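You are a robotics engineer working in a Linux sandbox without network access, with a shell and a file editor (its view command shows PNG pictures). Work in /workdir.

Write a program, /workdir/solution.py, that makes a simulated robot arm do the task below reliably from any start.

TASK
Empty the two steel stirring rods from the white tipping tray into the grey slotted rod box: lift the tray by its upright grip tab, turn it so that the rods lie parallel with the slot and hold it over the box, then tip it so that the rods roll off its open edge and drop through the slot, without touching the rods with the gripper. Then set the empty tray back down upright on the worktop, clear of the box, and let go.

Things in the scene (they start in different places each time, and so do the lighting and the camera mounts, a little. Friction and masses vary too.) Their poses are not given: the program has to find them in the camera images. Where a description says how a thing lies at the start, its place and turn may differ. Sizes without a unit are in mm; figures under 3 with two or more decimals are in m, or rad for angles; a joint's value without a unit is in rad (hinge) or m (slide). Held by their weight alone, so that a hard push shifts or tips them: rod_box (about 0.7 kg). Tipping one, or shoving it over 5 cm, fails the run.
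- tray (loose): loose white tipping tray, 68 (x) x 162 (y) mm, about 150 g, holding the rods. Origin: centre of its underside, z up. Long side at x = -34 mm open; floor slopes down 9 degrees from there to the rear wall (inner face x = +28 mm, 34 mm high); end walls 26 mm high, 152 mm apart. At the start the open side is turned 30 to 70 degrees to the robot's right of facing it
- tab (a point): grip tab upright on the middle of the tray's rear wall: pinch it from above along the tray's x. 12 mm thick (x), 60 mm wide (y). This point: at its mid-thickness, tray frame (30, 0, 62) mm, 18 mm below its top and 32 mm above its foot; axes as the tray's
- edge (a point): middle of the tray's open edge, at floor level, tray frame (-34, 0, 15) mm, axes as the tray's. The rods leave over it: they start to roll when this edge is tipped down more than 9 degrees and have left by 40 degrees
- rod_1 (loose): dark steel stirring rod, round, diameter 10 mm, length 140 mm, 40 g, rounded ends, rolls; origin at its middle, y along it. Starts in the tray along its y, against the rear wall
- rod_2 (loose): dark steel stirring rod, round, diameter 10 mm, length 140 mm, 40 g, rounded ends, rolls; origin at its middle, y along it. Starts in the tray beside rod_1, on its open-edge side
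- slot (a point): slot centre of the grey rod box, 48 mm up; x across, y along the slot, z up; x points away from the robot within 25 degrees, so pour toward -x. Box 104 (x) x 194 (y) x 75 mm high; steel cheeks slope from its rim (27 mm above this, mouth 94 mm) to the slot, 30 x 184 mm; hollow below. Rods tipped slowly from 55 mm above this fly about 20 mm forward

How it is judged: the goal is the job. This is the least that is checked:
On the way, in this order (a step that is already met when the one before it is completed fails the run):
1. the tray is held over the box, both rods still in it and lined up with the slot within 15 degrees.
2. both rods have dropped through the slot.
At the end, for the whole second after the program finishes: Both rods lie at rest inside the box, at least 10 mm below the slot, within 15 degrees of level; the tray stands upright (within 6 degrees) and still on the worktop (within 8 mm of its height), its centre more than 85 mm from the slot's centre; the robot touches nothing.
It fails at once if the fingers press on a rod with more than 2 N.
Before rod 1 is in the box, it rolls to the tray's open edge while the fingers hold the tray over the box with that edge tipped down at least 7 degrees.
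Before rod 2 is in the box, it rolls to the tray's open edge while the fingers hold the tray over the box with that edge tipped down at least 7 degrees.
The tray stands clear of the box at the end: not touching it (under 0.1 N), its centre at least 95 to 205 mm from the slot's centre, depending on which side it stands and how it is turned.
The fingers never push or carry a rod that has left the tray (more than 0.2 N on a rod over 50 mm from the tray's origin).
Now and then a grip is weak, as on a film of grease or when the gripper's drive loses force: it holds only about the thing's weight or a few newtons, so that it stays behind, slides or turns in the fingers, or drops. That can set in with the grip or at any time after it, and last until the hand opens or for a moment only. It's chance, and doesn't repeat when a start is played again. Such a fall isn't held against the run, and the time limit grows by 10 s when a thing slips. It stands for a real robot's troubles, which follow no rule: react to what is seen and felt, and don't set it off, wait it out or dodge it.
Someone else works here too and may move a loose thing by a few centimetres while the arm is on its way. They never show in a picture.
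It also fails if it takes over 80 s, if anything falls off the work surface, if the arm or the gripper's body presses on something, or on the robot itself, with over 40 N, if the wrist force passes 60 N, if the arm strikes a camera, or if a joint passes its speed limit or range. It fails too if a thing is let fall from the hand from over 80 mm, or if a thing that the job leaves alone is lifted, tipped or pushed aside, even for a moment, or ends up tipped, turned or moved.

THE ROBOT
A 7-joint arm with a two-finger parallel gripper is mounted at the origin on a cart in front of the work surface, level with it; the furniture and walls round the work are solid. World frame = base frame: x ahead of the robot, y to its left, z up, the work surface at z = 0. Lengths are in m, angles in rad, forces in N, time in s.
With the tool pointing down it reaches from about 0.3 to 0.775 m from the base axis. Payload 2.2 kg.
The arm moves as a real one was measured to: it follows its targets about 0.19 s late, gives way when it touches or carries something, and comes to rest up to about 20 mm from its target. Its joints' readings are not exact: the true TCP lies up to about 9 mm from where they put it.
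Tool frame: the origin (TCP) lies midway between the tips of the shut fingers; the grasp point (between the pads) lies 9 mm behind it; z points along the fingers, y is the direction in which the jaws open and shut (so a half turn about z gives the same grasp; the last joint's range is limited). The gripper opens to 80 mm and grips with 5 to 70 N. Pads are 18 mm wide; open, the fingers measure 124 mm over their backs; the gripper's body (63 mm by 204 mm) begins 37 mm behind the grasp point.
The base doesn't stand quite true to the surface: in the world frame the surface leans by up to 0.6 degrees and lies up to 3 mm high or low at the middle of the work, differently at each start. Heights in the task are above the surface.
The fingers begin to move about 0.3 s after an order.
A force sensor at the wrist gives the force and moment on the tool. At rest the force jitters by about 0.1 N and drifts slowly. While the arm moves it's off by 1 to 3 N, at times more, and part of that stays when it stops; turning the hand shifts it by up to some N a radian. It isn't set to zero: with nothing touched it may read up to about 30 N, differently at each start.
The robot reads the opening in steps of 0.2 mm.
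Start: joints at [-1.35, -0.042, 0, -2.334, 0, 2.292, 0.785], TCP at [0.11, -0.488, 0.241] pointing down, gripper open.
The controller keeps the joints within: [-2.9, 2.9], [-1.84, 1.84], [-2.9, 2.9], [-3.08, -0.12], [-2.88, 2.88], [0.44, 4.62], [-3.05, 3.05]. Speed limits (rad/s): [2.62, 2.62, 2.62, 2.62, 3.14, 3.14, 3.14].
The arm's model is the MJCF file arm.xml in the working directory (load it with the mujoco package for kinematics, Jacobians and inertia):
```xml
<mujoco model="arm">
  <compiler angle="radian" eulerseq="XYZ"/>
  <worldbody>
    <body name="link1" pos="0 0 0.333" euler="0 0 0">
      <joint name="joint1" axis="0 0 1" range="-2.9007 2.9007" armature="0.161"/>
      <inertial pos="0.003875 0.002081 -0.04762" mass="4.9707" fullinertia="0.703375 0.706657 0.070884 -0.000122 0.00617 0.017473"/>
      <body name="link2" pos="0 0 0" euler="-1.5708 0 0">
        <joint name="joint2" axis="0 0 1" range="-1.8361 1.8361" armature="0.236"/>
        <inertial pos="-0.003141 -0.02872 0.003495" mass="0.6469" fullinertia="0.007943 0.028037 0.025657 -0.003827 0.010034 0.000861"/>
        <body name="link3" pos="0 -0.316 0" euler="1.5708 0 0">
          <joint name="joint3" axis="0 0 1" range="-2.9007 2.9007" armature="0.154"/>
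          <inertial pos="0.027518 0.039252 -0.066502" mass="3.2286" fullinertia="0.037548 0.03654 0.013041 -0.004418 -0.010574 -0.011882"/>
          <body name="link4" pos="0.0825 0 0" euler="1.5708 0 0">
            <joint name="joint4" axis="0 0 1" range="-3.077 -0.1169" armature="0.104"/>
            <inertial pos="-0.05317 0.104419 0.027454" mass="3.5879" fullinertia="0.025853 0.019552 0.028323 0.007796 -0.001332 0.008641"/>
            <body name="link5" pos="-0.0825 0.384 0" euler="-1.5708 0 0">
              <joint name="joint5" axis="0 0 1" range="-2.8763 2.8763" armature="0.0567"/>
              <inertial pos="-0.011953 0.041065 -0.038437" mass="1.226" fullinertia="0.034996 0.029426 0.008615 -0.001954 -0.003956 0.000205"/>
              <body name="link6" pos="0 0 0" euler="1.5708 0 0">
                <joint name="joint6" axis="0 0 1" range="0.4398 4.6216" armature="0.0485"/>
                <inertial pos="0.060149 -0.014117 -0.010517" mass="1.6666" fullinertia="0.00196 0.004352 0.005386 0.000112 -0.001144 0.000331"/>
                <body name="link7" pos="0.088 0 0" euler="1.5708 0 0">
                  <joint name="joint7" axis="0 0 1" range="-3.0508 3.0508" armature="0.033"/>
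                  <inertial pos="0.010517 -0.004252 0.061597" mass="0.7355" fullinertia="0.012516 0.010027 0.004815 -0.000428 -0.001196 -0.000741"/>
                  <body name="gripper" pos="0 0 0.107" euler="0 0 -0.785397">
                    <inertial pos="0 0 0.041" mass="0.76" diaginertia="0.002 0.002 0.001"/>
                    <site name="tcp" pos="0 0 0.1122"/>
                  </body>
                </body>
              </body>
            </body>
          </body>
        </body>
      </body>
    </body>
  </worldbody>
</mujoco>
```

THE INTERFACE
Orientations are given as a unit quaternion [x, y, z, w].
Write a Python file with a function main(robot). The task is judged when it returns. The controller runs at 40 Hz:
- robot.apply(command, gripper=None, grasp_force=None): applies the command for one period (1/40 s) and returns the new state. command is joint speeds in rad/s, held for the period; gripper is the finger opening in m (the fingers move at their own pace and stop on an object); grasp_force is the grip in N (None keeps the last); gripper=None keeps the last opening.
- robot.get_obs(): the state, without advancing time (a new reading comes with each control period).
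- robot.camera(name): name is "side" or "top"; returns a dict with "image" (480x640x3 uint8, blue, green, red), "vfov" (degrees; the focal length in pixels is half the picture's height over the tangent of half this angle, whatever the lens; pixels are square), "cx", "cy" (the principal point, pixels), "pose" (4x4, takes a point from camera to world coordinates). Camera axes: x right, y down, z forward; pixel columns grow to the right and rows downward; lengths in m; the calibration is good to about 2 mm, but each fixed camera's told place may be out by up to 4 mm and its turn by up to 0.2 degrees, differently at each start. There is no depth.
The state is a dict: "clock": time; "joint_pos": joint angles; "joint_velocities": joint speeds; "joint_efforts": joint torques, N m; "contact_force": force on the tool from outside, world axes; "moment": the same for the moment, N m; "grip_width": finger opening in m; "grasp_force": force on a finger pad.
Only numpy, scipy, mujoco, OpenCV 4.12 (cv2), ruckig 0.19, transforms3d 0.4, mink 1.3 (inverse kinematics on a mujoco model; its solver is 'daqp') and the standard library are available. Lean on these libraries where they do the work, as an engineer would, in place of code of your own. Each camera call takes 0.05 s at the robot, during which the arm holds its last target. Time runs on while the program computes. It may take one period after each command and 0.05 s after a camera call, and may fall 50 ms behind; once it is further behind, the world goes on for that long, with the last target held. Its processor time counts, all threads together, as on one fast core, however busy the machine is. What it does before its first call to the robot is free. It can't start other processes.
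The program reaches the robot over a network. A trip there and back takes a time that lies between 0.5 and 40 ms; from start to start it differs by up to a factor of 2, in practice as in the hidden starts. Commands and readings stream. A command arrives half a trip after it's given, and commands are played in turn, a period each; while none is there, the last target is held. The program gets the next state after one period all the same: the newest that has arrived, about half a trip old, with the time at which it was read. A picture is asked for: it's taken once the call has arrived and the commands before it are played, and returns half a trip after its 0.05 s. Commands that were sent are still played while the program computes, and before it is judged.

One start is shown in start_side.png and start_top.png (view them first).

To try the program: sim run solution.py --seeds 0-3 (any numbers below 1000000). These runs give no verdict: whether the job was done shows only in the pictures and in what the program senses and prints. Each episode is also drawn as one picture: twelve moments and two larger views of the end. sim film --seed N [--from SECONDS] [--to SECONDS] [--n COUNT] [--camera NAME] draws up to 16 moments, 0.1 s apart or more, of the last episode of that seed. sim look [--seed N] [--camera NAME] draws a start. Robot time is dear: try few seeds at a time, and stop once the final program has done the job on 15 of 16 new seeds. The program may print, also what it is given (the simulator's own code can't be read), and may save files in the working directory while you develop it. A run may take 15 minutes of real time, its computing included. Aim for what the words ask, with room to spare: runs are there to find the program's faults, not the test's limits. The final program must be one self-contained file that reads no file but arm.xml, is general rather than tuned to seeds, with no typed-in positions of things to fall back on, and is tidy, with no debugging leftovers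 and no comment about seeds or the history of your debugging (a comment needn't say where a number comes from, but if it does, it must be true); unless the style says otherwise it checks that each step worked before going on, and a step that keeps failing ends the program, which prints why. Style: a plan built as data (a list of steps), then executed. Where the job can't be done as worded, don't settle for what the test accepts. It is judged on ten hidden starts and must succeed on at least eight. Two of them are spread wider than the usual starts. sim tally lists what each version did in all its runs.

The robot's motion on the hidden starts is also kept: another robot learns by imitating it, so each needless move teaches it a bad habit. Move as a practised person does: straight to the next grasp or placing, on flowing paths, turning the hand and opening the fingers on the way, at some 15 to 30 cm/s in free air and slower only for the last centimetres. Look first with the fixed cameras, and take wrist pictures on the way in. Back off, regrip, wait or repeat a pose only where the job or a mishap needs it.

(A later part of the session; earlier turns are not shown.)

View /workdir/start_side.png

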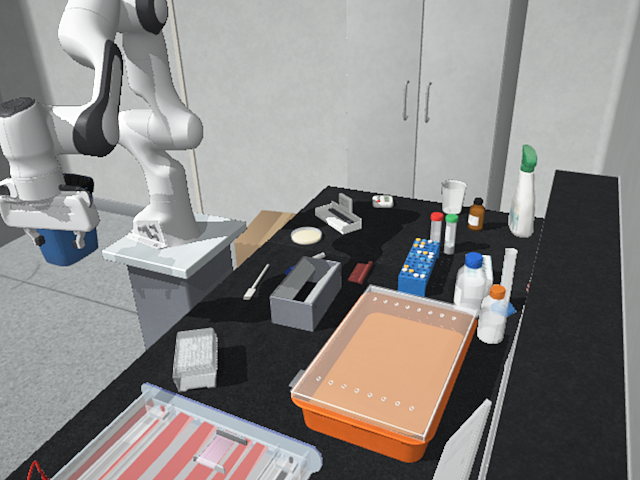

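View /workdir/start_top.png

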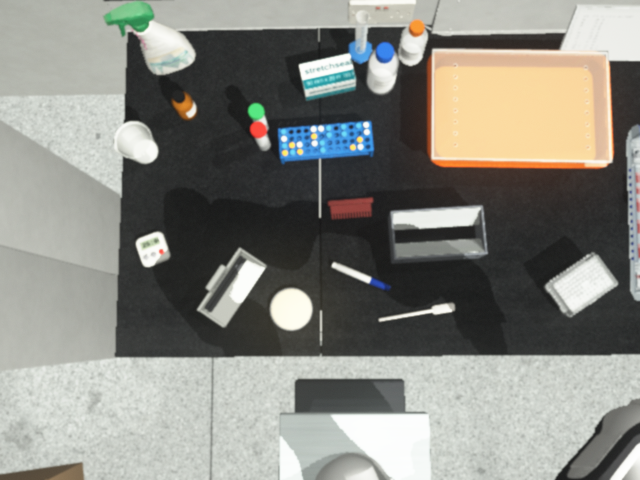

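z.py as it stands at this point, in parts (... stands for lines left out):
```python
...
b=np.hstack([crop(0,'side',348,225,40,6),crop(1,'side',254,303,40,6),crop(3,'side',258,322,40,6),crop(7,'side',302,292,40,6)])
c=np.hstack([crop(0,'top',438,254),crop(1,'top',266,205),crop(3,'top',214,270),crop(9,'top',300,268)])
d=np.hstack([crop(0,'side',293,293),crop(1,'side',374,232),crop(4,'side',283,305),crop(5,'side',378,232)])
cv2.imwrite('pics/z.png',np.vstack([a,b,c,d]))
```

View /workdir/pics/film_22_1.png

```bash
cd /workdir; cat > shots.py <<'E'
import pickle,sys
from solution import *
rows=[]
for tag in sys.argv[1:]:
    log,shots=pickle.load(open(f'data/run_{tag}.pkl','rb'))
    ims=[]
    for n,r,o,hand,i in shots[2:]:
        v=View(r);c=np.round(v.project(hand[:3,3]+.02*UP)).astype(int)-(60,60)
        im=cv2.resize(v.image[c[1]:c[1]+120,c[0]:c[0]+120],None,fx=8/3,fy=8/3,interpolation=cv2.INTER_CUBIC)
        cv2.putText(im,'%s %.1f'%(tag,o['clock']),(3,15),0,.5,(0,255,255));ims.append(im)
    while len(ims)%6: ims.append(ims[0]*0)
    rows+=[np.hstack(ims[i:i+6]) for i in range(0,len(ims),6)]
cv2.imwrite('pics/z.png',np.vstack(rows))
E
python shots.py 1298 1297 1302 1301
cat > tr.py <<'E'
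import pickle,sys
from solution import *
np.set_printoptions(precision=1,suppress=True,linewidth=200)
K=Kinematics()
log,shots=pickle.load(open(f'data/run_{sys.argv[1]}.pkl','rb'))
t0,t1,n=map(float,sys.argv[2:5])
for o,q,e,t,k in log[::int(n)]:
    if t0<=o['clock']<=t1:
        A,B=K.tcp(o['joint_pos']),K.tcp(e)
        print('%.2f'%o['clock'],A[:3,3]*1e3,'err',(A-B)[:3,3]*1e3,'%.1f'%(difference(A,B)[1]/DEG),'F',o['contact_force']-log[0][0]['contact_force'],'M',(o['moment']-log[0][0]['moment'])*100,'w %.1f g %.1f'%(o['grip_width']*1e3,o['grasp_force']))
E
python tr.py 1301 3 9 3; python tr.py 1297 0 17 4
```

View /workdir/pics/z.png

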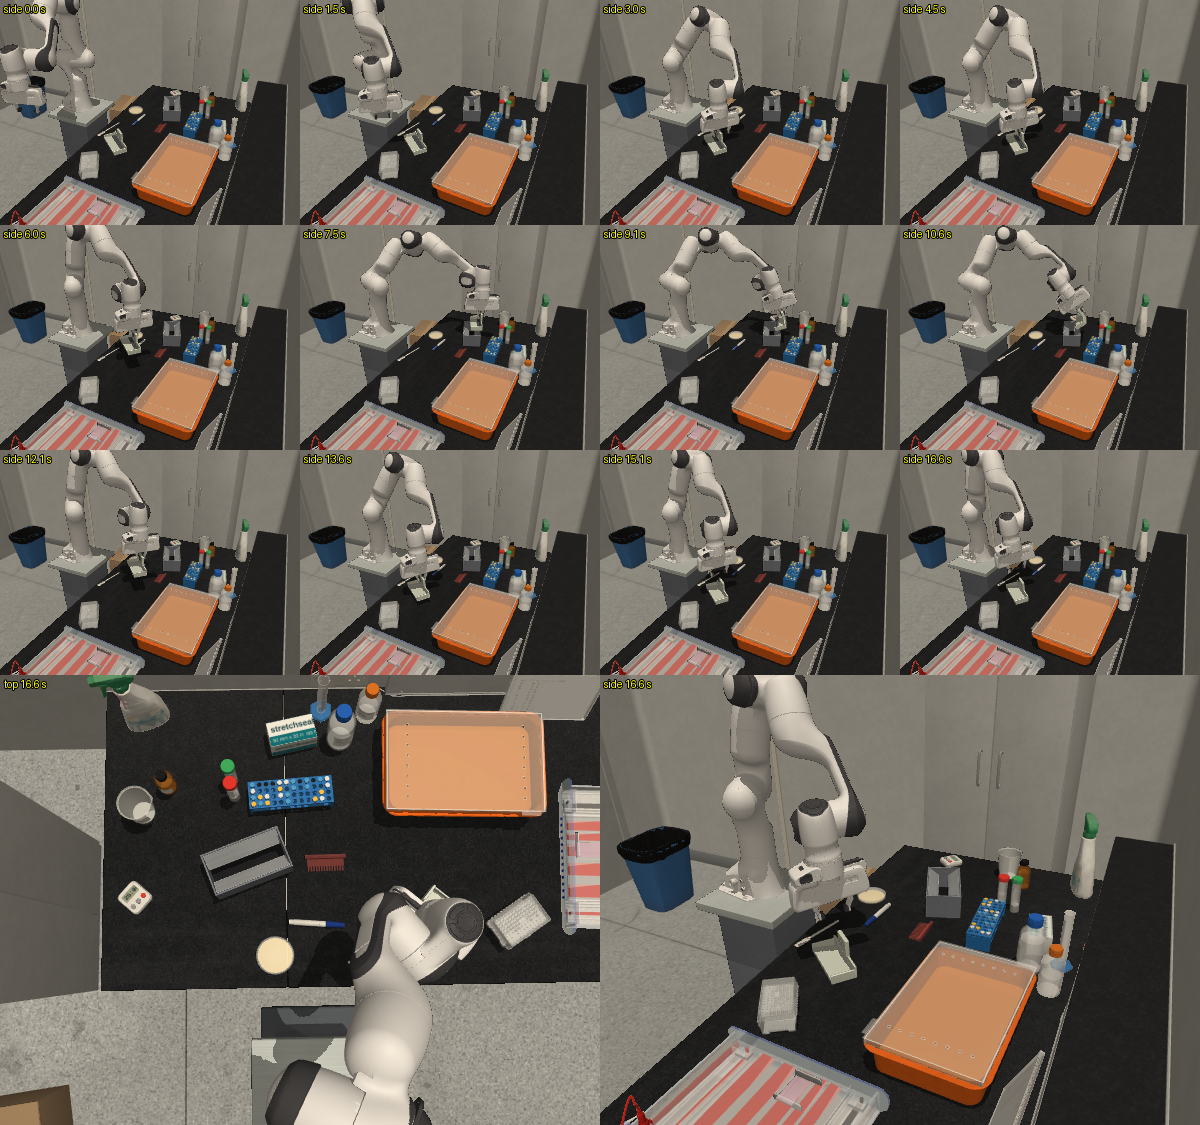

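```text
3.03 [ 474.2 -350.5  126.7] err [ 3.7  3.8 -1.6] 1.8 F [-0.7 -1.1 -0.6] M [ -2.8   0.2 -12.5] w 56.1 g 0.0
3.11 [ 481.4 -340.3  123.6] err [ 3.7  4.2 -1.2] 1.8 F [-1.9  0.5 -0.8] M [ -2.7   0.7 -12.4] w 56.1 g 0.0
3.18 [ 487.7 -330.7  120.5] err [ 3.4  4.  -0.7] 1.9 F [-0.6 -0.2 -0.5] M [ -1.7   0.6 -12.7] w 56.1 g 0.0
3.26 [ 493.2 -321.9  117.4] err [ 3.2  3.6 -0.4] 2.0 F [ 0.3 -0.2  0. ] M [ -1.6  -0.  -11.7] w 56.1 g 0.0
3.33 [ 497.9 -314.   114.2] err [ 3.   3.2 -0.5] 2.1 F [ 0.5 -1.3 -0.2] M [ -0.6   0.4 -10.5] w 56.1 g 0.0
3.41 [ 501.7 -307.2  111. ] err [ 2.8  3.  -1.1] 2.1 F [-0.2 -0.2 -0.1] M [  0.4  -0.6 -10.9] w 56.1 g 0.0
3.55 [ 506.1 -298.6  106.1] err [ 4.2  5.8 -3.9] 3.9 F [-0.5  0.7  0. ] M [ 0.8 -1.1 -9.8] w 56.1 g 0.0
3.62 [ 506.6 -297.1  104.7] err [ 2.7  3.2 -3.6] 2.1 F [-0.2 -0.2 -0.8] M [  0.4   0.5 -12.3] w 56.1 g 0.0
3.70 [ 506.6 -297.2  104.6] err [ 1.3  0.4 -2.2] 0.6 F [-0.3 -0.7 -0.1] M [ -6.8   0.4 -12.7] w 56.1 g 0.0
3.77 [ 506.7 -297.6  104.7] err [ 0.6 -1.6  0.1] 0.2 F [-0.3 -0.6 -0.1] M [ -5.    2.7 -12.6] w 56.1 g 0.0
3.85 [ 506.7 -298.2  104.2] err [ 0.1 -3.1  3.3] 0.4 F [-0.6 -1.   0.5] M [ -6.8   3.  -13. ] w 56.1 g 0.0
3.92 [ 506.8 -298.2  101.6] err [-0.1 -3.7  5.8] 0.6 F [ 0.1 -0.4  1.4] M [ -6.5   2.3 -11.5] w 56.1 g 0.0
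4.00 [ 506.9 -297.1   95.7] err [-0.1 -2.9  6. ] 1.1 F [-0.  -1.2  1.3] M [ -5.2   0.4 -11.8] w 56.1 g 0.0
4.08 [ 506.7 -295.    86.7] err [-0.4 -0.9  3.6] 1.5 F [-0.6 -0.8  0.6] M [ -3.7   0.6 -10.7] w 56.1 g 0.0
4.15 [ 505.9 -292.5   75.5] err [-1.2  1.5 -0.7] 1.3 F [ 0.5 -0.6 -0.4] M [ -2.9  -1.1 -10. ] w 56.1 g 0.0
4.22 [ 504.6 -290.6   63.9] err [-2.6  3.3 -5.4] 0.9 F [ 0.5 -0.  -0.5] M [ -1.1   2.6 -11.7] w 56.1 g 0.0
4.30 [ 503.5 -290.3   53.9] err [-3.6  3.5 -9.2] 0.6 F [-0.1 -0.1 -0.6] M [ -0.9   5.1 -11.5] w 56.1 g 0.0
4.38 [ 503.6 -291.7   47.2] err [ -3.6   2.  -11.2] 0.6 F [-0.5 -0.7 -1. ] M [ -3.8   6.2 -12.4] w 56.1 g 0.0
4.45 [ 505.1 -294.1   44.6] err [ -2.   -0.4 -10.8] 0.6 F [-0.9 -0.7 -0.8] M [ -7.3   6.7 -11.7] w 56.1 g 0.0
4.53 [ 508.  -296.2   45.9] err [ 0.8 -2.5 -7.7] 0.7 F [-0.5 -0.8 -0.5] M [ -9.1   4.  -12.8] w 56.1 g 0.0
4.60 [ 511.5 -296.8   48.7] err [ 4.4 -3.2 -3.8] 1.0 F [-0.  -1.   0.4] M [-12.1  -0.2 -13.3] w 56.1 g 0.0
4.67 [ 514.1 -295.6   50.8] err [ 7.  -2.  -1.1] 1.2 F [-0.3 -0.3  0.3] M [ -3.6   0.4 -12.1] w 56.1 g 0.0
4.75 [ 515.3 -294.4   51.7] err [ 8.2 -0.8  0.2] 1.3 F [ 0.2 -0.3  0.4] M [ -2.3  -1.6 -12. ] w 56.1 g 0.0
4.83 [ 515.2 -294.1   51.6] err [ 8.1 -0.5  0.3] 1.3 F [-0.4 -0.6 -0.1] M [ -7.9   3.6 -12.6] w 56.1 g 0.0
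4.90 [ 514.4 -293.5   50.9] err [ 7.3  0.  -0.3] 1.2 F [-0.6 -0.5 -0.1] M [ -5.9   2.5 -12.2] w 56.1 g 0.0
4.97 [ 513.  -292.9   49.9] err [ 5.9  0.7 -1.2] 1.0 F [-0.5 -0.3 -0.2] M [ -4.9   4.2 -12.6] w 56.1 g 0.0
5.12 [ 509.9 -292.9   48.7] err [ 2.8  0.7 -2.4] 0.6 F [ 0.  -0.8 -0.2] M [ -5.3   4.7 -11.6] w 56.1 g 0.0
5.19 [ 509.  -293.4   48.9] err [ 1.9  0.2 -2.1] 0.5 F [-0.4 -0.5 -0.1] M [ -5.2   5.1 -12.3] w 56.1 g 0.0
5.27 [ 508.9 -293.9   49.8] err [ 1.8 -0.3 -1.2] 0.5 F [ 0.  -0.7 -0.6] M [ -5.    3.7 -11.3] w 56.1 g 0.0
5.34 [ 508.9 -294.3   50.8] err [ 1.8 -0.7 -0.2] 0.4 F [-0.4 -0.6 -0.2] M [ -6.7   2.1 -12.4] w 56.1 g 0.0
5.42 [ 508.6 -294.5   51.6] err [ 1.5 -0.9  0.6] 0.3 F [-0.3 -0.7  0. ] M [ -6.8   2.4 -11.8] w 54.9 g 0.0
5.49 [ 508.1 -294.4   51.9] err [ 1.  -0.8  0.9] 0.2 F [-0.1 -0.7 -0.4] M [ -6.1   1.  -11.5] w 49.2 g 0.0
5.57 [ 507.5 -294.    51.8] err [ 0.4 -0.5  0.8] 0.2 F [-0.2 -0.5 -0. ] M [ -5.8   2.2 -12.5] w 41.9 g 0.0
5.64 [ 507.1 -293.5   51.4] err [-0.   0.   0.4] 0.1 F [-0.1 -0.8 -0.2] M [ -4.4   2.2 -12.4] w 34.6 g 0.0
5.72 [ 506.7 -293.3   51.1] err [-0.4  0.3  0.1] 0.1 F [-0.3 -0.4  0.1] M [ -4.5   2.2 -12.5] w 27.1 g 0.0
5.79 [ 506.6 -293.3   51. ] err [-0.5  0.3 -0. ] 0.1 F [-0.3 -0.5 -0.1] M [ -5.5   0.4 -12. ] w 19.6 g 0.0
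5.87 [ 506.3 -293.6   51. ] err [-0.8 -0.  -0. ] 0.1 F [-1.  -2.   0.4] M [-54.   37.5   5.8] w 12.1 g 21.3
6.01 [ 506.2 -293.7   51. ] err [-0.9 -0.2 -0. ] 0.1 F [-0.2 -0.6 -0.7] M [ -8.3  -6.  -11. ] w 11.7 g 49.6
6.08 [ 506.1 -293.7   50.9] err [-1.  -0.2 -0.1] 0.1 F [-0.4 -0.9 -0.8] M [-13.8  -4.  -12.6] w 11.9 g 21.1
6.16 [ 506.1 -293.7   51. ] err [-1.  -0.2 -0.5] 0.1 F [-0.  -0.9 -0.7] M [ -9.9   2.3 -12.5] w 11.9 g 9.1
6.23 [ 506.2 -293.8   51.1] err [-0.9 -0.2 -2.2] 0.0 F [-1.1 -0.7 -1.2] M [ -5.6  11.6 -12.1] w 11.9 g 8.8
6.31 [ 506.6 -294.1   52.5] err [-0.5 -0.5 -5.5] 0.1 F [-1.2 -0.4 -1.7] M [-10.9  14.4 -10.5] w 11.9 g 8.7
6.38 [ 507.5 -294.4   56.9] err [ 0.4 -0.7 -8.6] 0.6 F [-0.7 -0.4 -2.4] M [-11.   12.1 -11.3] w 11.9 g 8.7
6.46 [ 509.  -294.5   66. ] err [ 1.9 -0.6 -9.4] 1.1 F [-0.5 -1.2 -2.4] M [-13.4  13.7 -12.6] w 11.9 g 8.7
6.60 [ 512.3 -295.    97.1] err [ 5.1 -1.  10.3] 1.0 F [ 0.1 -0.9  0.8] M [ -8.   -2.  -12.4] w 1.5 g 0.0
6.67 [ 512.7 -295.   116.5] err [ 5.5 -0.8 17. ] 0.5 F [0.1 0.  1.3] M [ -5.   -3.7 -13. ] w 0.4 g 0.0
6.75 [ 511.  -294.8  130.3] err [ 3.8 -0.7 22.2] 1.2 F [ 1.  -0.   2.9] M [ -8.2  -3.3 -12.2] w 0.4 g 0.0
6.83 [ 507.2 -292.7  134.2] err [ 0.   1.2 21.2] 1.8 F [-0.3 -0.3  1.8] M [ -0.5  -1.6 -12.5] w 0.4 g 0.0
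6.90 [ 501.8 -290.   129.8] err [-5.3  3.8 13.8] 1.8 F [ 0.  -0.1 -0. ] M [  4.1  -2.  -11.8] w 0.4 g 0.0
6.97 [ 496.6 -288.6  122. ] err [-10.5   5.1   4.4] 1.8 F [-0.7  0.5 -0.5] M [  2.7   6.7 -11.1] w 0.4 g 0.0
7.05 [ 494.4 -288.6  114.8] err [-12.7   5.   -3.9] 1.9 F [-0.4 -0.3 -0.7] M [ -1.9   6.  -12.2] w 0.4 g 0.0
7.12 [ 495.5 -289.5  110.4] err [-11.6   4.1  -8.9] 1.6 F [-0.5 -0.2 -2. ] M [ -0.6   4.2 -11.4] w 0.4 g 0.0
7.20 [ 499.2 -291.4  110.1] err [-7.9  2.1 -9.5] 1.0 F [-0.3 -0.3 -1.2] M [ -2.3  -2.5 -12. ] w 0.4 g 0.0
7.28 [ 503.2 -294.4  113.1] err [-3.9 -0.8 -6.7] 0.5 F [-0.8 -0.6 -0.8] M [ -8.5   5.6 -11.5] w 0.4 g 0.0
7.35 [ 507.5 -296.5  117.2] err [ 0.4 -2.9 -2.7] 0.4 F [-0.3 -1.   0.2] M [ -9.6  -2.5 -12.4] w 0.4 g 0.0
7.42 [ 510.8 -296.6  119.9] err [ 3.7 -3.1 -0.1] 0.6 F [ 0.  -0.6  0.5] M [ -9.3  -3.  -11.2] w 0.4 g 0.0
7.50 [ 512.  -295.4  120.6] err [ 4.9 -1.8  0.6] 0.7 F [ 0.4 -0.3 -0.4] M [ -0.4  -0.9 -11.4] w 0.4 g 0.0
7.58 [ 512.3 -294.7  120.7] err [ 5.2 -1.2  0.6] 0.7 F [-0.2 -0.4 -0.1] M [ -2.9   4.1 -12.5] w 0.4 g 0.0
7.65 [ 511.9 -294.4  120.2] err [ 4.8 -0.9  0.2] 0.6 F [-0.2 -0.8  0. ] M [ -4.7   0.3 -11. ] w 0.4 g 0.0
7.72 [ 511.1 -294.1  119.6] err [ 4.  -0.6 -0.5] 0.5 F [-0.4 -0.8 -0. ] M [ -4.4   2.8 -12.6] w 0.4 g 0.0
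7.80 [ 510.1 -294.   118.8] err [ 3.  -0.5 -1.2] 0.4 F [-0.5 -1.1 -0.2] M [ -4.1   4.1 -12. ] w 0.4 g 0.0
7.88 [ 509.3 -294.1  118.3] err [ 2.2 -0.5 -1.8] 0.4 F [-0.3 -0.8  0.2] M [ -5.4   2.8 -12.2] w 0.4 g 0.0
7.95 [ 508.7 -294.3  118.1] err [ 1.6 -0.7 -2. ] 0.3 F [-0.6 -0.6 -0.1] M [ -5.7   3.3 -11.2] w 0.4 g 0.0
8.03 [ 508.5 -294.4  118. ] err [ 1.4 -0.8 -2.1] 0.3 F [-0.3 -0.5  0.2] M [ -7.1   3.3 -11.6] w 0.4 g 0.0
8.10 [ 508.3 -294.3  117.9] err [ 1.2 -0.8 -2.1] 0.2 F [-0.1 -0.6 -0.3] M [ -5.8   2.4 -13.3] w 0.4 g 0.0
0.27 [ 109.4 -487.6  238.3] err [-0.  0. -0.] 0.0 F [0. 0. 0.] M [0. 0. 0.] w 80.4 g 0.0
0.37 [ 109.4 -487.6  238.3] err [-0. -0.  0.] 0.0 F [ 0.3 -0.2 -0. ] M [-1.4 -1.6  0.3] w 80.4 g 0.0
0.47 [ 109.4 -487.6  238.3] err [-0.7 -0.5  0.3] 0.1 F [0.1 0.1 0.2] M [0.1 0.5 0.1] w 80.4 g 0.0
0.57 [ 110.5 -487.2  238.2] err [-3.  -2.6  1.4] 0.3 F [-0.4 -0.1  0.8] M [-5.3  7.5 -0.2] w 80.4 g 0.0
0.67 [ 116.7 -483.4  235.9] err [-4.8 -4.6  2.2] 0.6 F [-1.8 -0.6 -0. ] M [-9.4 13.1 -1. ] w 73.5 g 0.0
0.77 [ 131.2 -474.5  229.2] err [-3.7 -5.3  0.7] 0.7 F [-1.1 -0.3  0.3] M [-11.8  14.9  -2. ] w 63.9 g 0.0
0.87 [ 154.8 -460.2  218.1] err [ 1.7 -4.  -3.3] 1.0 F [-0.9 -0.8 -0.5] M [-12.5   8.3  -1.9] w 57.2 g 0.0
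0.97 [ 183.  -439.9  205.8] err [ 8.9  1.2 -7.5] 1.3 F [ 1.2 -0.  -0.7] M [-6.8  0.3 -3.4] w 56.1 g 0.0
1.07 [ 209.4 -417.   195.7] err [13.1  7.9 -8.9] 1.3 F [-0.1  0.2 -0.4] M [ 2.2 -6.8 -4.2] w 56.1 g 0.0
1.17 [ 230.8 -396.5  189.2] err [11.7 11.7 -6.3] 1.2 F [-0.3  0.4 -1.6] M [ 7.  -4.8 -5.4] w 56.1 g 0.0
1.27 [ 248.2 -380.6  184.8] err [ 6.2 10.5 -1.5] 0.9 F [0.6 1.  0.6] M [ 3.3  2.4 -7.1] w 56.1 g 0.0
1.37 [ 264.8 -366.9  180.3] err [-0.1  7.   3.3] 0.9 F [0.3 0.2 1.2] M [-4.8 10.5 -7.8] w 56.1 g 0.0
1.47 [ 284.5 -350.9  174.3] err [-3.2  5.7  6.7] 1.1 F [-0.1  0.6 -0.4] M [-7.2 15.2 -8.4] w 56.1 g 0.0
1.57 [ 309.1 -331.1  165. ] err [-1.3  8.2  6.7] 1.2 F [-0.2  0.3  0.2] M [-6.4  9.3 -8.9] w 56.1 g 0.0
1.67 [ 334.4 -308.5  151.6] err [ 1.5 13.6  2.9] 0.9 F [-1.   1.9  0.1] M [  1.9   4.7 -10.8] w 56.1 g 0.0
1.77 [ 357.9 -288.7  138. ] err [ 2.8 16.3 -1.1] 0.8 F [-0.4  1.8 -0.1] M [  6.    4.5 -12.3] w 56.1 g 0.0
1.87 [ 380.  -274.9  127. ] err [ 3.2 13.4 -2.4] 0.4 F [-0.1  1.6  1.9] M [  8.    9.7 -12.7] w 56.1 g 0.0
1.97 [ 402.1 -266.3  119.8] err [ 5.7  6.8 -1. ] 1.0 F [0.4 1.5 0. ] M [ -0.4   4.9 -14. ] w 56.1 g 0.0
2.13 [ 432.6 -253.9  110.5] err [20.2  7.  -3.5] 3.1 F [ 0.3  2.  -0.2] M [  7.   -1.6 -15.4] w 56.1 g 0.0
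2.23 [ 440.4 -248.4  104.4] err [16.8  3.9 -5.3] 3.4 F [ 3.9  2.6 -0.7] M [ 18.6 -16.6 -11. ] w 56.1 g 0.0
2.33 [ 436.8 -248.9   99.8] err [ 6.6 -1.5 -7. ] 3.0 F [ 1.   1.  -0.6] M [  8.3   3.  -12.9] w 56.1 g 0.0
2.43 [ 432.6 -252.1   99.5] err [-1.  -7.2 -3. ] 1.9 F [-0.3 -0.2 -0.2] M [ -2.9  11.5 -15.8] w 56.1 g 0.0
2.53 [ 432.3 -252.5   99.8] err [-3.1 -9.   4. ] 0.9 F [-0.1  0.3  0.8] M [-10.   12.1 -16.2] w 56.1 g 0.0
2.63 [ 434.2 -248.5   96.8] err [-2.1 -5.5  9.2] 2.3 F [ 0.4 -0.2  1.3] M [ -9.7   9.3 -16.5] w 56.1 g 0.0
2.73 [ 434.8 -242.6   87.8] err [-2.   0.2  9.3] 2.7 F [-0.1 -0.1  1.3] M [ -6.1  10.6 -14.8] w 56.1 g 0.0
2.83 [ 434.6 -237.7   73.9] err [-2.5  5.   4.6] 1.7 F [0.4 0.8 0.6] M [  0.5  12.9 -16.4] w 56.1 g 0.0
2.93 [ 435.1 -236.7   58.6] err [-2.1  6.  -2.8] 0.1 F [-0.2  1.1  0.4] M [  5.6   9.7 -16.3] w 56.1 g 0.0
3.03 [ 436.4 -240.1   46.1] err [ -0.9   2.6 -10.1] 1.6 F [ 1.  1. -1.] M [  5.7   6.  -15.3] w 56.1 g 0.0
3.13 [ 437.9 -245.1   39.9] err [  0.6  -2.3 -13.6] 2.7 F [ 0.1  0.4 -0.7] M [  0.1   2.7 -14.2] w 56.1 g 0.0
3.23 [ 439.9 -247.9   40.5] err [  2.5  -5.  -11.7] 2.7 F [ 1.2  0.7 -1.1] M [  2.4  -0.  -15.6] w 56.1 g 0.0
3.33 [ 441.6 -249.1   45. ] err [ 4.2 -6.3 -6.6] 1.9 F [ 0.   0.4 -0.9] M [  0.4   5.2 -15.6] w 56.1 g 0.0
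3.43 [ 443.7 -248.8   50.7] err [ 6.3 -5.9 -0.6] 0.7 F [0.9 0.1 0.5] M [ -2.7   4.2 -16.2] w 56.1 g 0.0
3.53 [ 443.3 -247.    54.6] err [ 5.9 -4.1  3.4] 0.6 F [-0.2  0.2  0.3] M [ -4.9   4.6 -15.3] w 56.1 g 0.0
3.70 [ 437.5 -244.1   54.6] err [ 0.1 -1.2  3.5] 1.0 F [ 0.1  0.2 -0.3] M [ -3.7  11.6 -16. ] w 56.1 g 0.0
3.80 [ 435.  -243.1   53. ] err [-2.4 -0.2  2. ] 1.0 F [ 0.2  0.4 -0.3] M [ -5.   15.7 -14.9] w 56.1 g 0.0
3.90 [ 435.2 -241.8   52.5] err [-2.1  1.   1.5] 1.0 F [-0.   0.6 -0.1] M [ -3.8   8.6 -15.9] w 56.1 g 0.0
4.00 [ 435.9 -240.5   52.5] err [-1.4  2.4  1.5] 1.0 F [ 0.3  0.7 -0.2] M [ -4.3  10.1 -16.9] w 55.9 g 0.0
4.10 [ 436.5 -239.5   52.5] err [-0.9  3.3  1.5] 1.0 F [ 0.2  0.6 -0.4] M [ -4.    8.8 -16.3] w 49.2 g 0.0
4.20 [ 436.6 -239.3   52.5] err [-0.8  3.5  1.5] 1.0 F [ 0.4  0.2 -0.1] M [ -6.    7.9 -15.7] w 39.6 g 0.0
4.30 [ 436.5 -239.7   52.3] err [-0.9  3.2  1.3] 1.0 F [-0.5  0.1  0.8] M [-15.3  25.9 -14.5] w 29.6 g 0.4
4.40 [ 436.3 -240.8   52.1] err [-1.1  2.1  1.1] 0.7 F [-0.3  0.1  1.1] M [-11.7  22.9 -15.2] w 19.6 g 0.4
4.57 [ 436.6 -242.9   52.6] err [-0.8 -0.1  1.6] 0.4 F [-1.6  1.4  5.6] M [-11.6  93.1 -28.5] w 11.7 g 50.0
4.67 [ 436.6 -242.9   52.6] err [-0.7 -0.   1.6] 0.4 F [-1.6  1.3  5.5] M [-10.1  89.3 -29.3] w 11.7 g 50.0
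4.77 [ 436.6 -242.9   52.6] err [-0.8 -0.1  0.7] 0.4 F [-1.1  2.4  5.8] M [  5.3  79.9 -32.4] w 11.7 g 50.0
4.87 [ 436.4 -243.4   52.9] err [-1.  -0.5 -3.2] 0.6 F [ 0.5  0.8 -0.4] M [  1.9  12.6 -19.9] w 11.7 g 49.7
4.97 [ 435.4 -244.8   54.8] err [ -1.9  -2.  -10.8] 2.0 F [-0.5 -0.2 -3.5] M [  8.1  10.6 -16.8] w 11.7 g 49.7
5.07 [ 437.8 -247.4   64.2] err [  0.4  -4.8 -14.9] 3.8 F [-0.5  0.2 -4. ] M [ 10.2   7.1 -16.8] w 11.7 g 49.7
5.23 [ 446.1 -250.   100.2] err [ 8.5 -7.6  4.6] 3.7 F [ 1.7  2.  -3.3] M [ 10.5   1.3 -15. ] w 11.7 g 49.7
5.33 [ 447.2 -249.1  123.7] err [ 9.4 -7.  11.9] 1.6 F [ 0.8 -0.1 -0.6] M [  6.4 -11.9 -15.8] w 11.7 g 49.7
5.43 [ 441.2 -246.8  137.7] err [ 2.7 -5.8 10.6] 2.3 F [ 0.5 -0.6 -1.7] M [ -7.6   8.  -16.8] w 11.7 g 49.7
5.53 [ 432.9 -241.9  144.2] err [-7.1 -4.4  5.8] 2.0 F [-0.5 -0.4 -1.4] M [-10.1  30.6 -14.1] w 11.7 g 49.7
5.63 [ 432.4 -232.7  147.9] err [-11.1  -2.7   3. ] 1.2 F [-0.7 -0.1 -2. ] M [-18.7  34.4 -15.4] w 11.7 g 49.7
5.73 [ 441.3 -216.2  149.5] err [-8.   1.6  1.3] 1.0 F [-0.4 -0.5 -2.4] M [-28.3  15.1 -15.5] w 11.7 g 49.7
5.83 [ 453.4 -191.8  149.7] err [-3.8  9.5 -0.1] 1.0 F [ 0.5 -0.  -2.1] M [ -5.4   9.8 -14. ] w 11.7 g 49.7
5.93 [ 466.1 -166.   150.1] err [-0.4 16.  -0.6] 0.9 F [ 0.8  0.9 -2.6] M [  7.2   4.6 -13.8] w 11.7 g 49.7
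6.03 [ 477.4 -144.   150.6] err [ 1.1 17.2 -0.6] 0.7 F [ 0.6  0.4 -1.2] M [ 13.6   3.  -13.7] w 11.7 g 49.7
6.13 [ 487.  -127.3  151. ] err [ 0.6 12.6 -0.5] 0.3 F [ 1.2  1.3 -2.4] M [  7.1   6.3 -12.9] w 11.7 g 49.7
6.23 [ 496.  -112.1  151.5] err [-0.5  6.  -0.3] 0.2 F [-0.1  0.8 -2.2] M [ -1.6   9.1 -12. ] w 11.7 g 49.7
6.33 [506.1 -93.7 152.1] err [-0.6  2.6  0.1] 0.3 F [-0.3 -0.6 -3.2] M [ -6.   10.8 -12.4] w 11.7 g 49.7
6.43 [517.4 -70.6 153. ] err [0.6 3.9 0.8] 0.8 F [ 1.   0.5 -1.5] M [ -1.6  10.4 -11.7] w 11.7 g 49.7
6.53 [528.6 -44.2 153.3] err [1.6 8.4 0.9] 0.9 F [ 0.5  0.5 -2.2] M [ 7.9  6.6 -9.9] w 11.7 g 49.7
6.63 [538.4 -18.1 152.8] err [ 1.2 12.6  0.2] 0.6 F [ 0.5  0.5 -2. ] M [15.8  8.8 -9.6] w 11.7 g 49.7
6.73 [547.9   4.3 152.1] err [ 0.6 13.  -0.8] 0.2 F [-0.3 -0.5 -1.3] M [ 18.6   9.8 -10.3] w 11.7 g 49.7
6.83 [558.2  22.7 151.8] err [ 0.8  9.6 -1.2] 0.1 F [-0.1  0.7 -4.1] M [13.9  7.9 -8.5] w 11.7 g 49.7
6.93 [568.8  40.2 152.2] err [ 1.3  5.2 -1.1] 0.2 F [-1.2 -0.1 -2.4] M [ 6.2  5.5 -8.6] w 11.7 g 49.7
7.03 [579.1  60.2 153.1] err [ 1.5  3.4 -0.5] 0.2 F [ 0.6 -0.4 -2.3] M [ 3.6  4.6 -8.6] w 11.7 g 49.7
7.13 [588.7  84.  154.2] err [1.  5.2 0.4] 0.3 F [-0.2  1.  -1.2] M [ 7.8  3.5 -7.7] w 11.7 g 49.7
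7.23 [597.7 109.7 154.8] err [-0.   9.   0.8] 0.3 F [ 0.1 -0.5 -3.2] M [16.2  4.7 -5.9] w 11.7 g 49.7
7.33 [606.7 134.4 154.5] err [-1.1 11.9  0.2] 0.2 F [-0.5  0.2 -1.6] M [21.7  4.9 -5.6] w 11.7 g 49.7
7.43 [616.1 156.  153.3] err [-1.3 12.3 -1.2] 0.1 F [ 0.4  0.9 -1.6] M [25.4  4.7 -5.2] w 11.7 g 49.7
7.53 [625.7 173.3 151.6] err [ 0.  10.9 -3. ] 0.3 F [ 0.3  0.5 -2.7] M [29.1 -0.5 -5.3] w 11.7 g 49.7
7.63 [634.1 186.1 150.2] err [ 2.1  8.8 -4.4] 0.7 F [ 0.1  0.8 -2.3] M [30.2 -1.8 -4.1] w 11.7 g 49.7
7.73 [640.1 194.7 149.5] err [ 4.   7.  -4.9] 1.0 F [ 0.4  0.6 -1.6] M [32.9 -3.2 -3.2] w 11.7 g 49.7
7.90 [643.8 199.2 150.3] err [ 5.4  5.6 -3.9] 1.2 F [ 0.   0.7 -2.1] M [32.8  5.4 -4.6] w 11.7 g 49.7
8.00 [644.7 197.  151.2] err [ 5.2  0.5 -2.9] 1.2 F [-0.   0.3 -1.6] M [21.5  4.4 -3.1] w 11.7 g 49.7
8.10 [645.4 194.9 151.2] err [ 5.2 -3.1 -2.2] 1.2 F [-0.  -0.2 -1.9] M [16.2  2.8 -2.9] w 11.7 g 49.7
8.20 [645.8 195.7 151. ] err [ 4.5 -2.9 -0.2] 1.3 F [ 0.4  0.4 -2.5] M [12.3  1.9 -2.5] w 11.7 g 49.7
8.30 [645.7 199.2 150. ] err [3.3 0.3 1.8] 1.6 F [-0.5  1.  -1.3] M [19.5 13.5 -4. ] w 11.7 g 49.7
8.40 [648.4 200.6 147.2] err [5.1 1.7 1.4] 1.2 F [ 1.   0.7 -1.4] M [18.8 10.5 -3.4] w 11.7 g 49.7
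8.50 [651.5 197.3 143. ] err [ 8.3 -1.4 -2.3] 0.4 F [ 1.3  0.2 -2.6] M [ 5.8  8.  -4. ] w 11.7 g 49.7
8.60 [650.  192.9 140.2] err [ 7.6 -5.3 -6.3] 1.0 F [ 0.3  0.3 -3.3] M [-7.  20.5 -6.1] w 11.7 g 49.7
8.70 [644.2 192.7 141.1] err [ 3.1 -5.1 -7.1] 1.2 F [ 0.2 -0.6 -3.4] M [-11.9  36.   -5.6] w 11.7 g 49.7
8.80 [637.7 197.1 146.1] err [-1.9 -0.1 -4.2] 0.6 F [-0.1 -0.2 -2.8] M [-4.5 46.9 -5.1] w 11.7 g 49.7
8.90 [633.3 201.1 153.2] err [-4.5  4.4  0.7] 0.4 F [-0.6  0.6 -2.5] M [ 1.  52.6 -2.1] w 11.7 g 49.7
9.00 [631.1 199.6 158.5] err [-4.8  3.5  3.9] 0.8 F [-0.2  0.4 -1.7] M [-3.4 54.4 -1.3] w 11.7 g 49.7
9.10 [629.8 193.2 160. ] err [-4.2 -2.2  3.2] 0.7 F [-0.2 -0.4 -1.7] M [-18.   59.   -6.7] w 11.7 g 49.7
9.20 [628.5 187.  158.9] err [-3.3 -7.7  0. ] 0.5 F [ 0.4 -0.5 -0.9] M [-30.6  66.2  -8.9] w 11.7 g 50.0
9.30 [627.  185.9 158.3] err [-2.7 -8.1 -2.6] 0.4 F [ 0.5 -0.4 -1.5] M [-30.1  72.8 -12. ] w 11.7 g 50.0
9.40 [624.9 189.5 159.6] err [-2.7 -3.6 -3.3] 0.4 F [-0.2 -0.  -2. ] M [-24.4  80.7  -7.9] w 11.7 g 50.0
9.50 [622.1 194.2 161.9] err [-3.2  2.  -2.8] 0.5 F [-0.2  0.6 -1.7] M [-20.4  86.3  -5.6] w 11.7 g 50.0
9.60 [619.1 195.3 164. ] err [-3.9  4.1 -2.5] 0.6 F [-0.4  1.2 -0.9] M [-20.4  94.4  -2.4] w 11.7 g 50.0
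9.70 [616.5 191.7 165.4] err [-4.1  1.7 -2.8] 0.5 F [-0.1  0.2 -0.9] M [-26.2 101.5  -6.3] w 11.7 g 50.0
9.80 [614.5 186.3 166.6] err [-3.6 -2.5 -3.1] 0.4 F [-0.3 -1.  -0.4] M [-36.6 107.2 -11.6] w 11.7 g 50.0
9.90 [612.7 183.3 168.1] err [-3.2 -4.4 -2.5] 0.4 F [-0.7 -0.8 -1.6] M [-39.6 113.8 -13. ] w 11.7 g 50.0
10.00 [611.6 182.9 170. ] err [-2.6 -4.  -1.2] 0.4 F [-0.2 -0.2 -1.7] M [-37.7 115.  -12. ] w 11.7 g 50.0
10.10 [611.1 184.1 171.7] err [-2.1 -2.4  0.3] 0.4 F [-0.1 -0.2 -1.5] M [-38.  115.2 -10.6] w 11.7 g 50.0
10.20 [610.6 185.9 172.5] err [-2.1 -0.5  1. ] 0.4 F [ 0.1 -0.2 -0.8] M [-37.3 115.1 -10.1] w 11.7 g 50.0
10.30 [610.  187.4 172.7] err [-2.6  1.   1.2] 0.4 F [ 0.  -0.2 -1.3] M [-35.6 116.4  -8.2] w 11.7 g 50.0
10.40 [610.2 188.  173. ] err [-3.2  1.3  1.7] 0.8 F [-0.7 -0.4 -1.9] M [-41.8 119.7 -13.6] w 11.7 g 50.0
10.50 [612.4 188.5 174.9] err [-2.9  1.3  3.8] 1.0 F [-0.6 -0.5 -2. ] M [-37.  118.4  -8.9] w 11.7 g 50.0
10.60 [616.7 189.6 177.8] err [-1.4  1.2  7. ] 1.0 F [ 0.7 -0.6 -0.7] M [-34.7  97.2 -13.3] w 11.7 g 50.0
10.70 [619.1 192.4 175.9] err [-2.1  3.1  5.8] 1.0 F [0.  0.3 0.3] M [-20.3  84.9  -6. ] w 11.7 g 50.0
10.80 [618.2 191.7 168.6] err [-5.   4.  -0.3] 1.2 F [-1.1  2.2 -1.5] M [-10.6  88.   -2.2] w 11.7 g 50.0
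10.90 [617.7 182.9 161.4] err [-5.4  2.  -5.5] 1.5 F [-0.6  2.1 -0.9] M [-2.6 83.9  1.1] w 11.7 g 50.0
11.00 [619.2 164.6 157.3] err [-0.8 -3.2 -7.3] 1.8 F [ 0.1  0.1 -1.1] M [-1.5 62.3 -3.1] w 11.7 g 50.0
11.10 [618.9 139.3 155.2] err [ 4.7 -9.8 -6.8] 2.2 F [-0.4 -0.2 -1.2] M [-12.9  56.1  -8.7] w 11.7 g 50.0
11.20 [614.6 113.2 155.3] err [  8.  -13.9  -4. ] 2.1 F [ 0.8  0.4 -0.7] M [-7.7 33.  -8.3] w 11.7 g 50.0
11.30 [604.7  88.7 156.6] err [  6.8 -14.8   0.3] 1.6 F [ 0.3  0.8 -0.7] M [-7.7 23.4 -7. ] w 11.7 g 50.0
11.40 [590.5  67.1 157.2] err [  2.3 -11.9   3.7] 1.3 F [ 1.3 -0.4 -2.2] M [-3.3 20.6 -8. ] w 11.7 g 50.0
11.50 [575.7  47.1 155.5] err [-1.9 -6.6  4.1] 1.1 F [-0.1  0.2 -1.3] M [ 7.4 17.9 -7.6] w 11.7 g 50.0
11.60 [561.9  25.9 151.1] err [-4.4 -1.9  1.1] 0.9 F [-1.   1.3 -1.4] M [15.  10.7 -7.9] w 11.7 g 50.0
11.70 [548.2   0.9 146.2] err [-6.1 -0.7 -3.1] 1.6 F [-0.5  1.1 -3. ] M [18.8 11.9 -9.9] w 11.7 g 50.0
11.80 [537.3 -29.  143.9] err [-4.7 -4.3 -5.1] 1.7 F [ 1.   1.5 -1.8] M [ 14.1   6.  -10.3] w 11.7 g 50.0
11.90 [526.6 -60.3 144.8] err [-2.8 -9.4 -4. ] 1.2 F [0.4 0.7 0.1] M [ 5.   0.4 -9.9] w 11.7 g 50.0
12.00 [513.1 -88.3 146.7] err [ -3.7 -11.3  -2. ] 0.7 F [ 2.  -1.5 -1.9] M [  0.9   4.4 -10.8] w 11.7 g 50.0
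12.10 [ 497.2 -111.8  147.7] err [-6.8 -8.7 -0.9] 0.6 F [ 1.7  1.1 -2.9] M [  4.   10.8 -12.3] w 11.7 g 50.0
12.20 [ 482.4 -133.2  147.7] err [-8.8 -3.9 -0.8] 0.9 F [-0.1  1.3 -0.7] M [  9.3  15.8 -13.2] w 11.7 g 50.0
12.30 [ 470.2 -155.9  147.7] err [-8.2 -0.6 -0.7] 1.0 F [ 0.9  1.  -1. ] M [ 11.5  15.1 -14.2] w 11.7 g 50.0
12.40 [ 459.4 -181.6  148.2] err [-6.7 -1.3 -0.2] 1.0 F [ 0.7 -0.1 -0.3] M [  7.8  14.6 -14. ] w 11.7 g 50.0
12.50 [ 448.5 -207.8  148.6] err [-6.6 -6.   0.3] 0.8 F [-0.4 -0.4  0. ] M [ -7.2  14.5 -14.3] w 11.7 g 50.0
12.60 [ 438.6 -228.1  148.6] err [ -8.2 -10.1   1.7] 0.7 F [-0.3 -0.8 -0.8] M [-13.2  23.7 -17.9] w 11.7 g 50.0
12.70 [ 433.6 -236.8  148. ] err [-7.8 -8.7  6.6] 0.9 F [-0.6 -1.5  0.3] M [-20.5  29.1 -16. ] w 11.7 g 50.0
12.80 [ 434.6 -233.3  142.5] err [-4.1 -0.1 11.8] 2.4 F [ 0.5 -0.5  0.5] M [ -7.1  20.8 -17. ] w 11.7 g 50.0
12.90 [ 436.6 -225.7  127.6] err [-0.9  9.8 11.2] 3.8 F [2.7 1.  0.6] M [  5.4   7.6 -16.7] w 11.7 g 50.0
13.00 [ 433.1 -222.5  103.6] err [-3.6 14.2  2.3] 3.1 F [ 0.1  0.4 -0.1] M [ 14.   17.6 -16.7] w 11.7 g 50.0
13.17 [ 427.9 -232.9   66.4] err [ -8.3   4.6 -22.3] 1.7 F [-0.5  1.6 -2. ] M [ 11.3  25.8 -16. ] w 11.7 g 50.0
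13.27 [ 432.9 -241.4   57.2] err [ -3.   -3.4 -23.7] 4.2 F [ 0.8  1.2 -3.8] M [ 15.5  21.  -16.5] w 11.7 g 50.0
13.37 [ 441.4 -244.8   60.4] err [  5.6  -6.5 -15.7] 4.5 F [ 1.6  1.1 -1.9] M [ 18.6  -1.2 -16. ] w 11.7 g 50.0
13.47 [ 446.  -244.6   68.8] err [10.4 -6.2 -2.5] 3.0 F [ 0.9 -0.4 -0.7] M [ 12.2   7.2 -15.6] w 11.7 g 50.0
13.57 [ 445.9 -241.3   74.4] err [10.3 -2.8  8.6] 1.1 F [ 1.1 -0.   0.5] M [  9.2   7.8 -17.5] w 11.7 g 50.0
13.67 [ 440.9 -238.1   72.3] err [ 5.4  0.5 11.8] 2.4 F [ 1.4  0.6 -1. ] M [  8.7  14.5 -15.4] w 11.7 g 50.0
13.77 [ 433.7 -236.7   65.5] err [-1.9  1.9  9. ] 2.5 F [ 0.1  0.3 -1. ] M [  2.6  28.6 -16.1] w 11.7 g 50.0
13.87 [ 429.  -236.2   56.8] err [-6.5  2.4  3.8] 1.6 F [1.6 0.8 5.2] M [  7.4  36.3 -16.6] w 11.7 g 50.1
13.97 [ 431.6 -236.5   52.1] err [-3.9  2.1  2.1] 0.6 F [-2.9  3.4 12.3] M [ 29.8 152.8 -35.8] w 11.9 g 50.7
14.07 [ 435.5 -237.6   51.9] err [0.2 1.  3.4] 0.3 F [-4.5  2.  16.4] M [ 37.1 173.4 -28.8] w 11.7 g 49.9
14.17 [ 437.  -238.1   52. ] err [2.5 0.1 2.8] 0.6 F [-2.3  2.1 12.4] M [ 36.2 128.6 -20.7] w 11.7 g 49.9
14.27 [ 436.5 -237.8   51.2] err [ 3.7 -0.3 -0.3] 0.8 F [0.6 0.4 0.3] M [  6.4  14.5 -16.5] w 16.5 g 0.0
14.37 [ 434.4 -238.1   49.6] err [ 3.4 -1.1 -4.4] 1.1 F [0.4 0.7 0. ] M [  7.4  13.5 -15.9] w 25.9 g 0.0
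14.47 [ 431.5 -240.    48.8] err [ 1.5 -3.5 -6.7] 1.3 F [ 0.1  1.1 -0.4] M [  2.3  16.7 -15.5] w 35.7 g 0.0
14.57 [ 429.6 -241.2   49.5] err [ 0.1 -4.8 -6.7] 1.2 F [-0.2  0.3 -0.4] M [  0.6  16.8 -16.2] w 45.7 g 0.0
14.67 [ 429.4 -240.2   52.2] err [ 0.1 -4.  -5.8] 0.9 F [ 0.5  0.2 -0.2] M [  1.8  16.4 -18.1] w 54.1 g 0.0
14.77 [ 429.9 -238.1   57.3] err [ 0.7 -1.9 -6.3] 1.3 F [ 0.6  0.8 -1. ] M [  3.8  13.9 -16.5] w 55.7 g 0.0
14.87 [ 429.9 -236.6   66.5] err [ 0.9 -0.5 -7.7] 2.0 F [ 0.   0.4 -0.6] M [  6.4  13.  -14.5] w 56.1 g 0.0
14.97 [ 430.7 -238.1   82.3] err [ 1.7 -2.1 -6.1] 2.2 F [ 0.4  0.2 -0.5] M [  2.8  12.8 -17.2] w 56.1 g 0.0
15.07 [ 431.5 -240.   102.5] err [ 2.3 -4.2 -0.3] 1.9 F [1.4 0.5 1.2] M [ -0.9   4.8 -16.3] w 56.1 g 0.0
15.17 [ 428.2 -239.6  119.7] err [-1.  -3.7  5.7] 0.5 F [0.7 0.  1. ] M [ -2.2   9.4 -16.3] w 56.1 g 0.0
```

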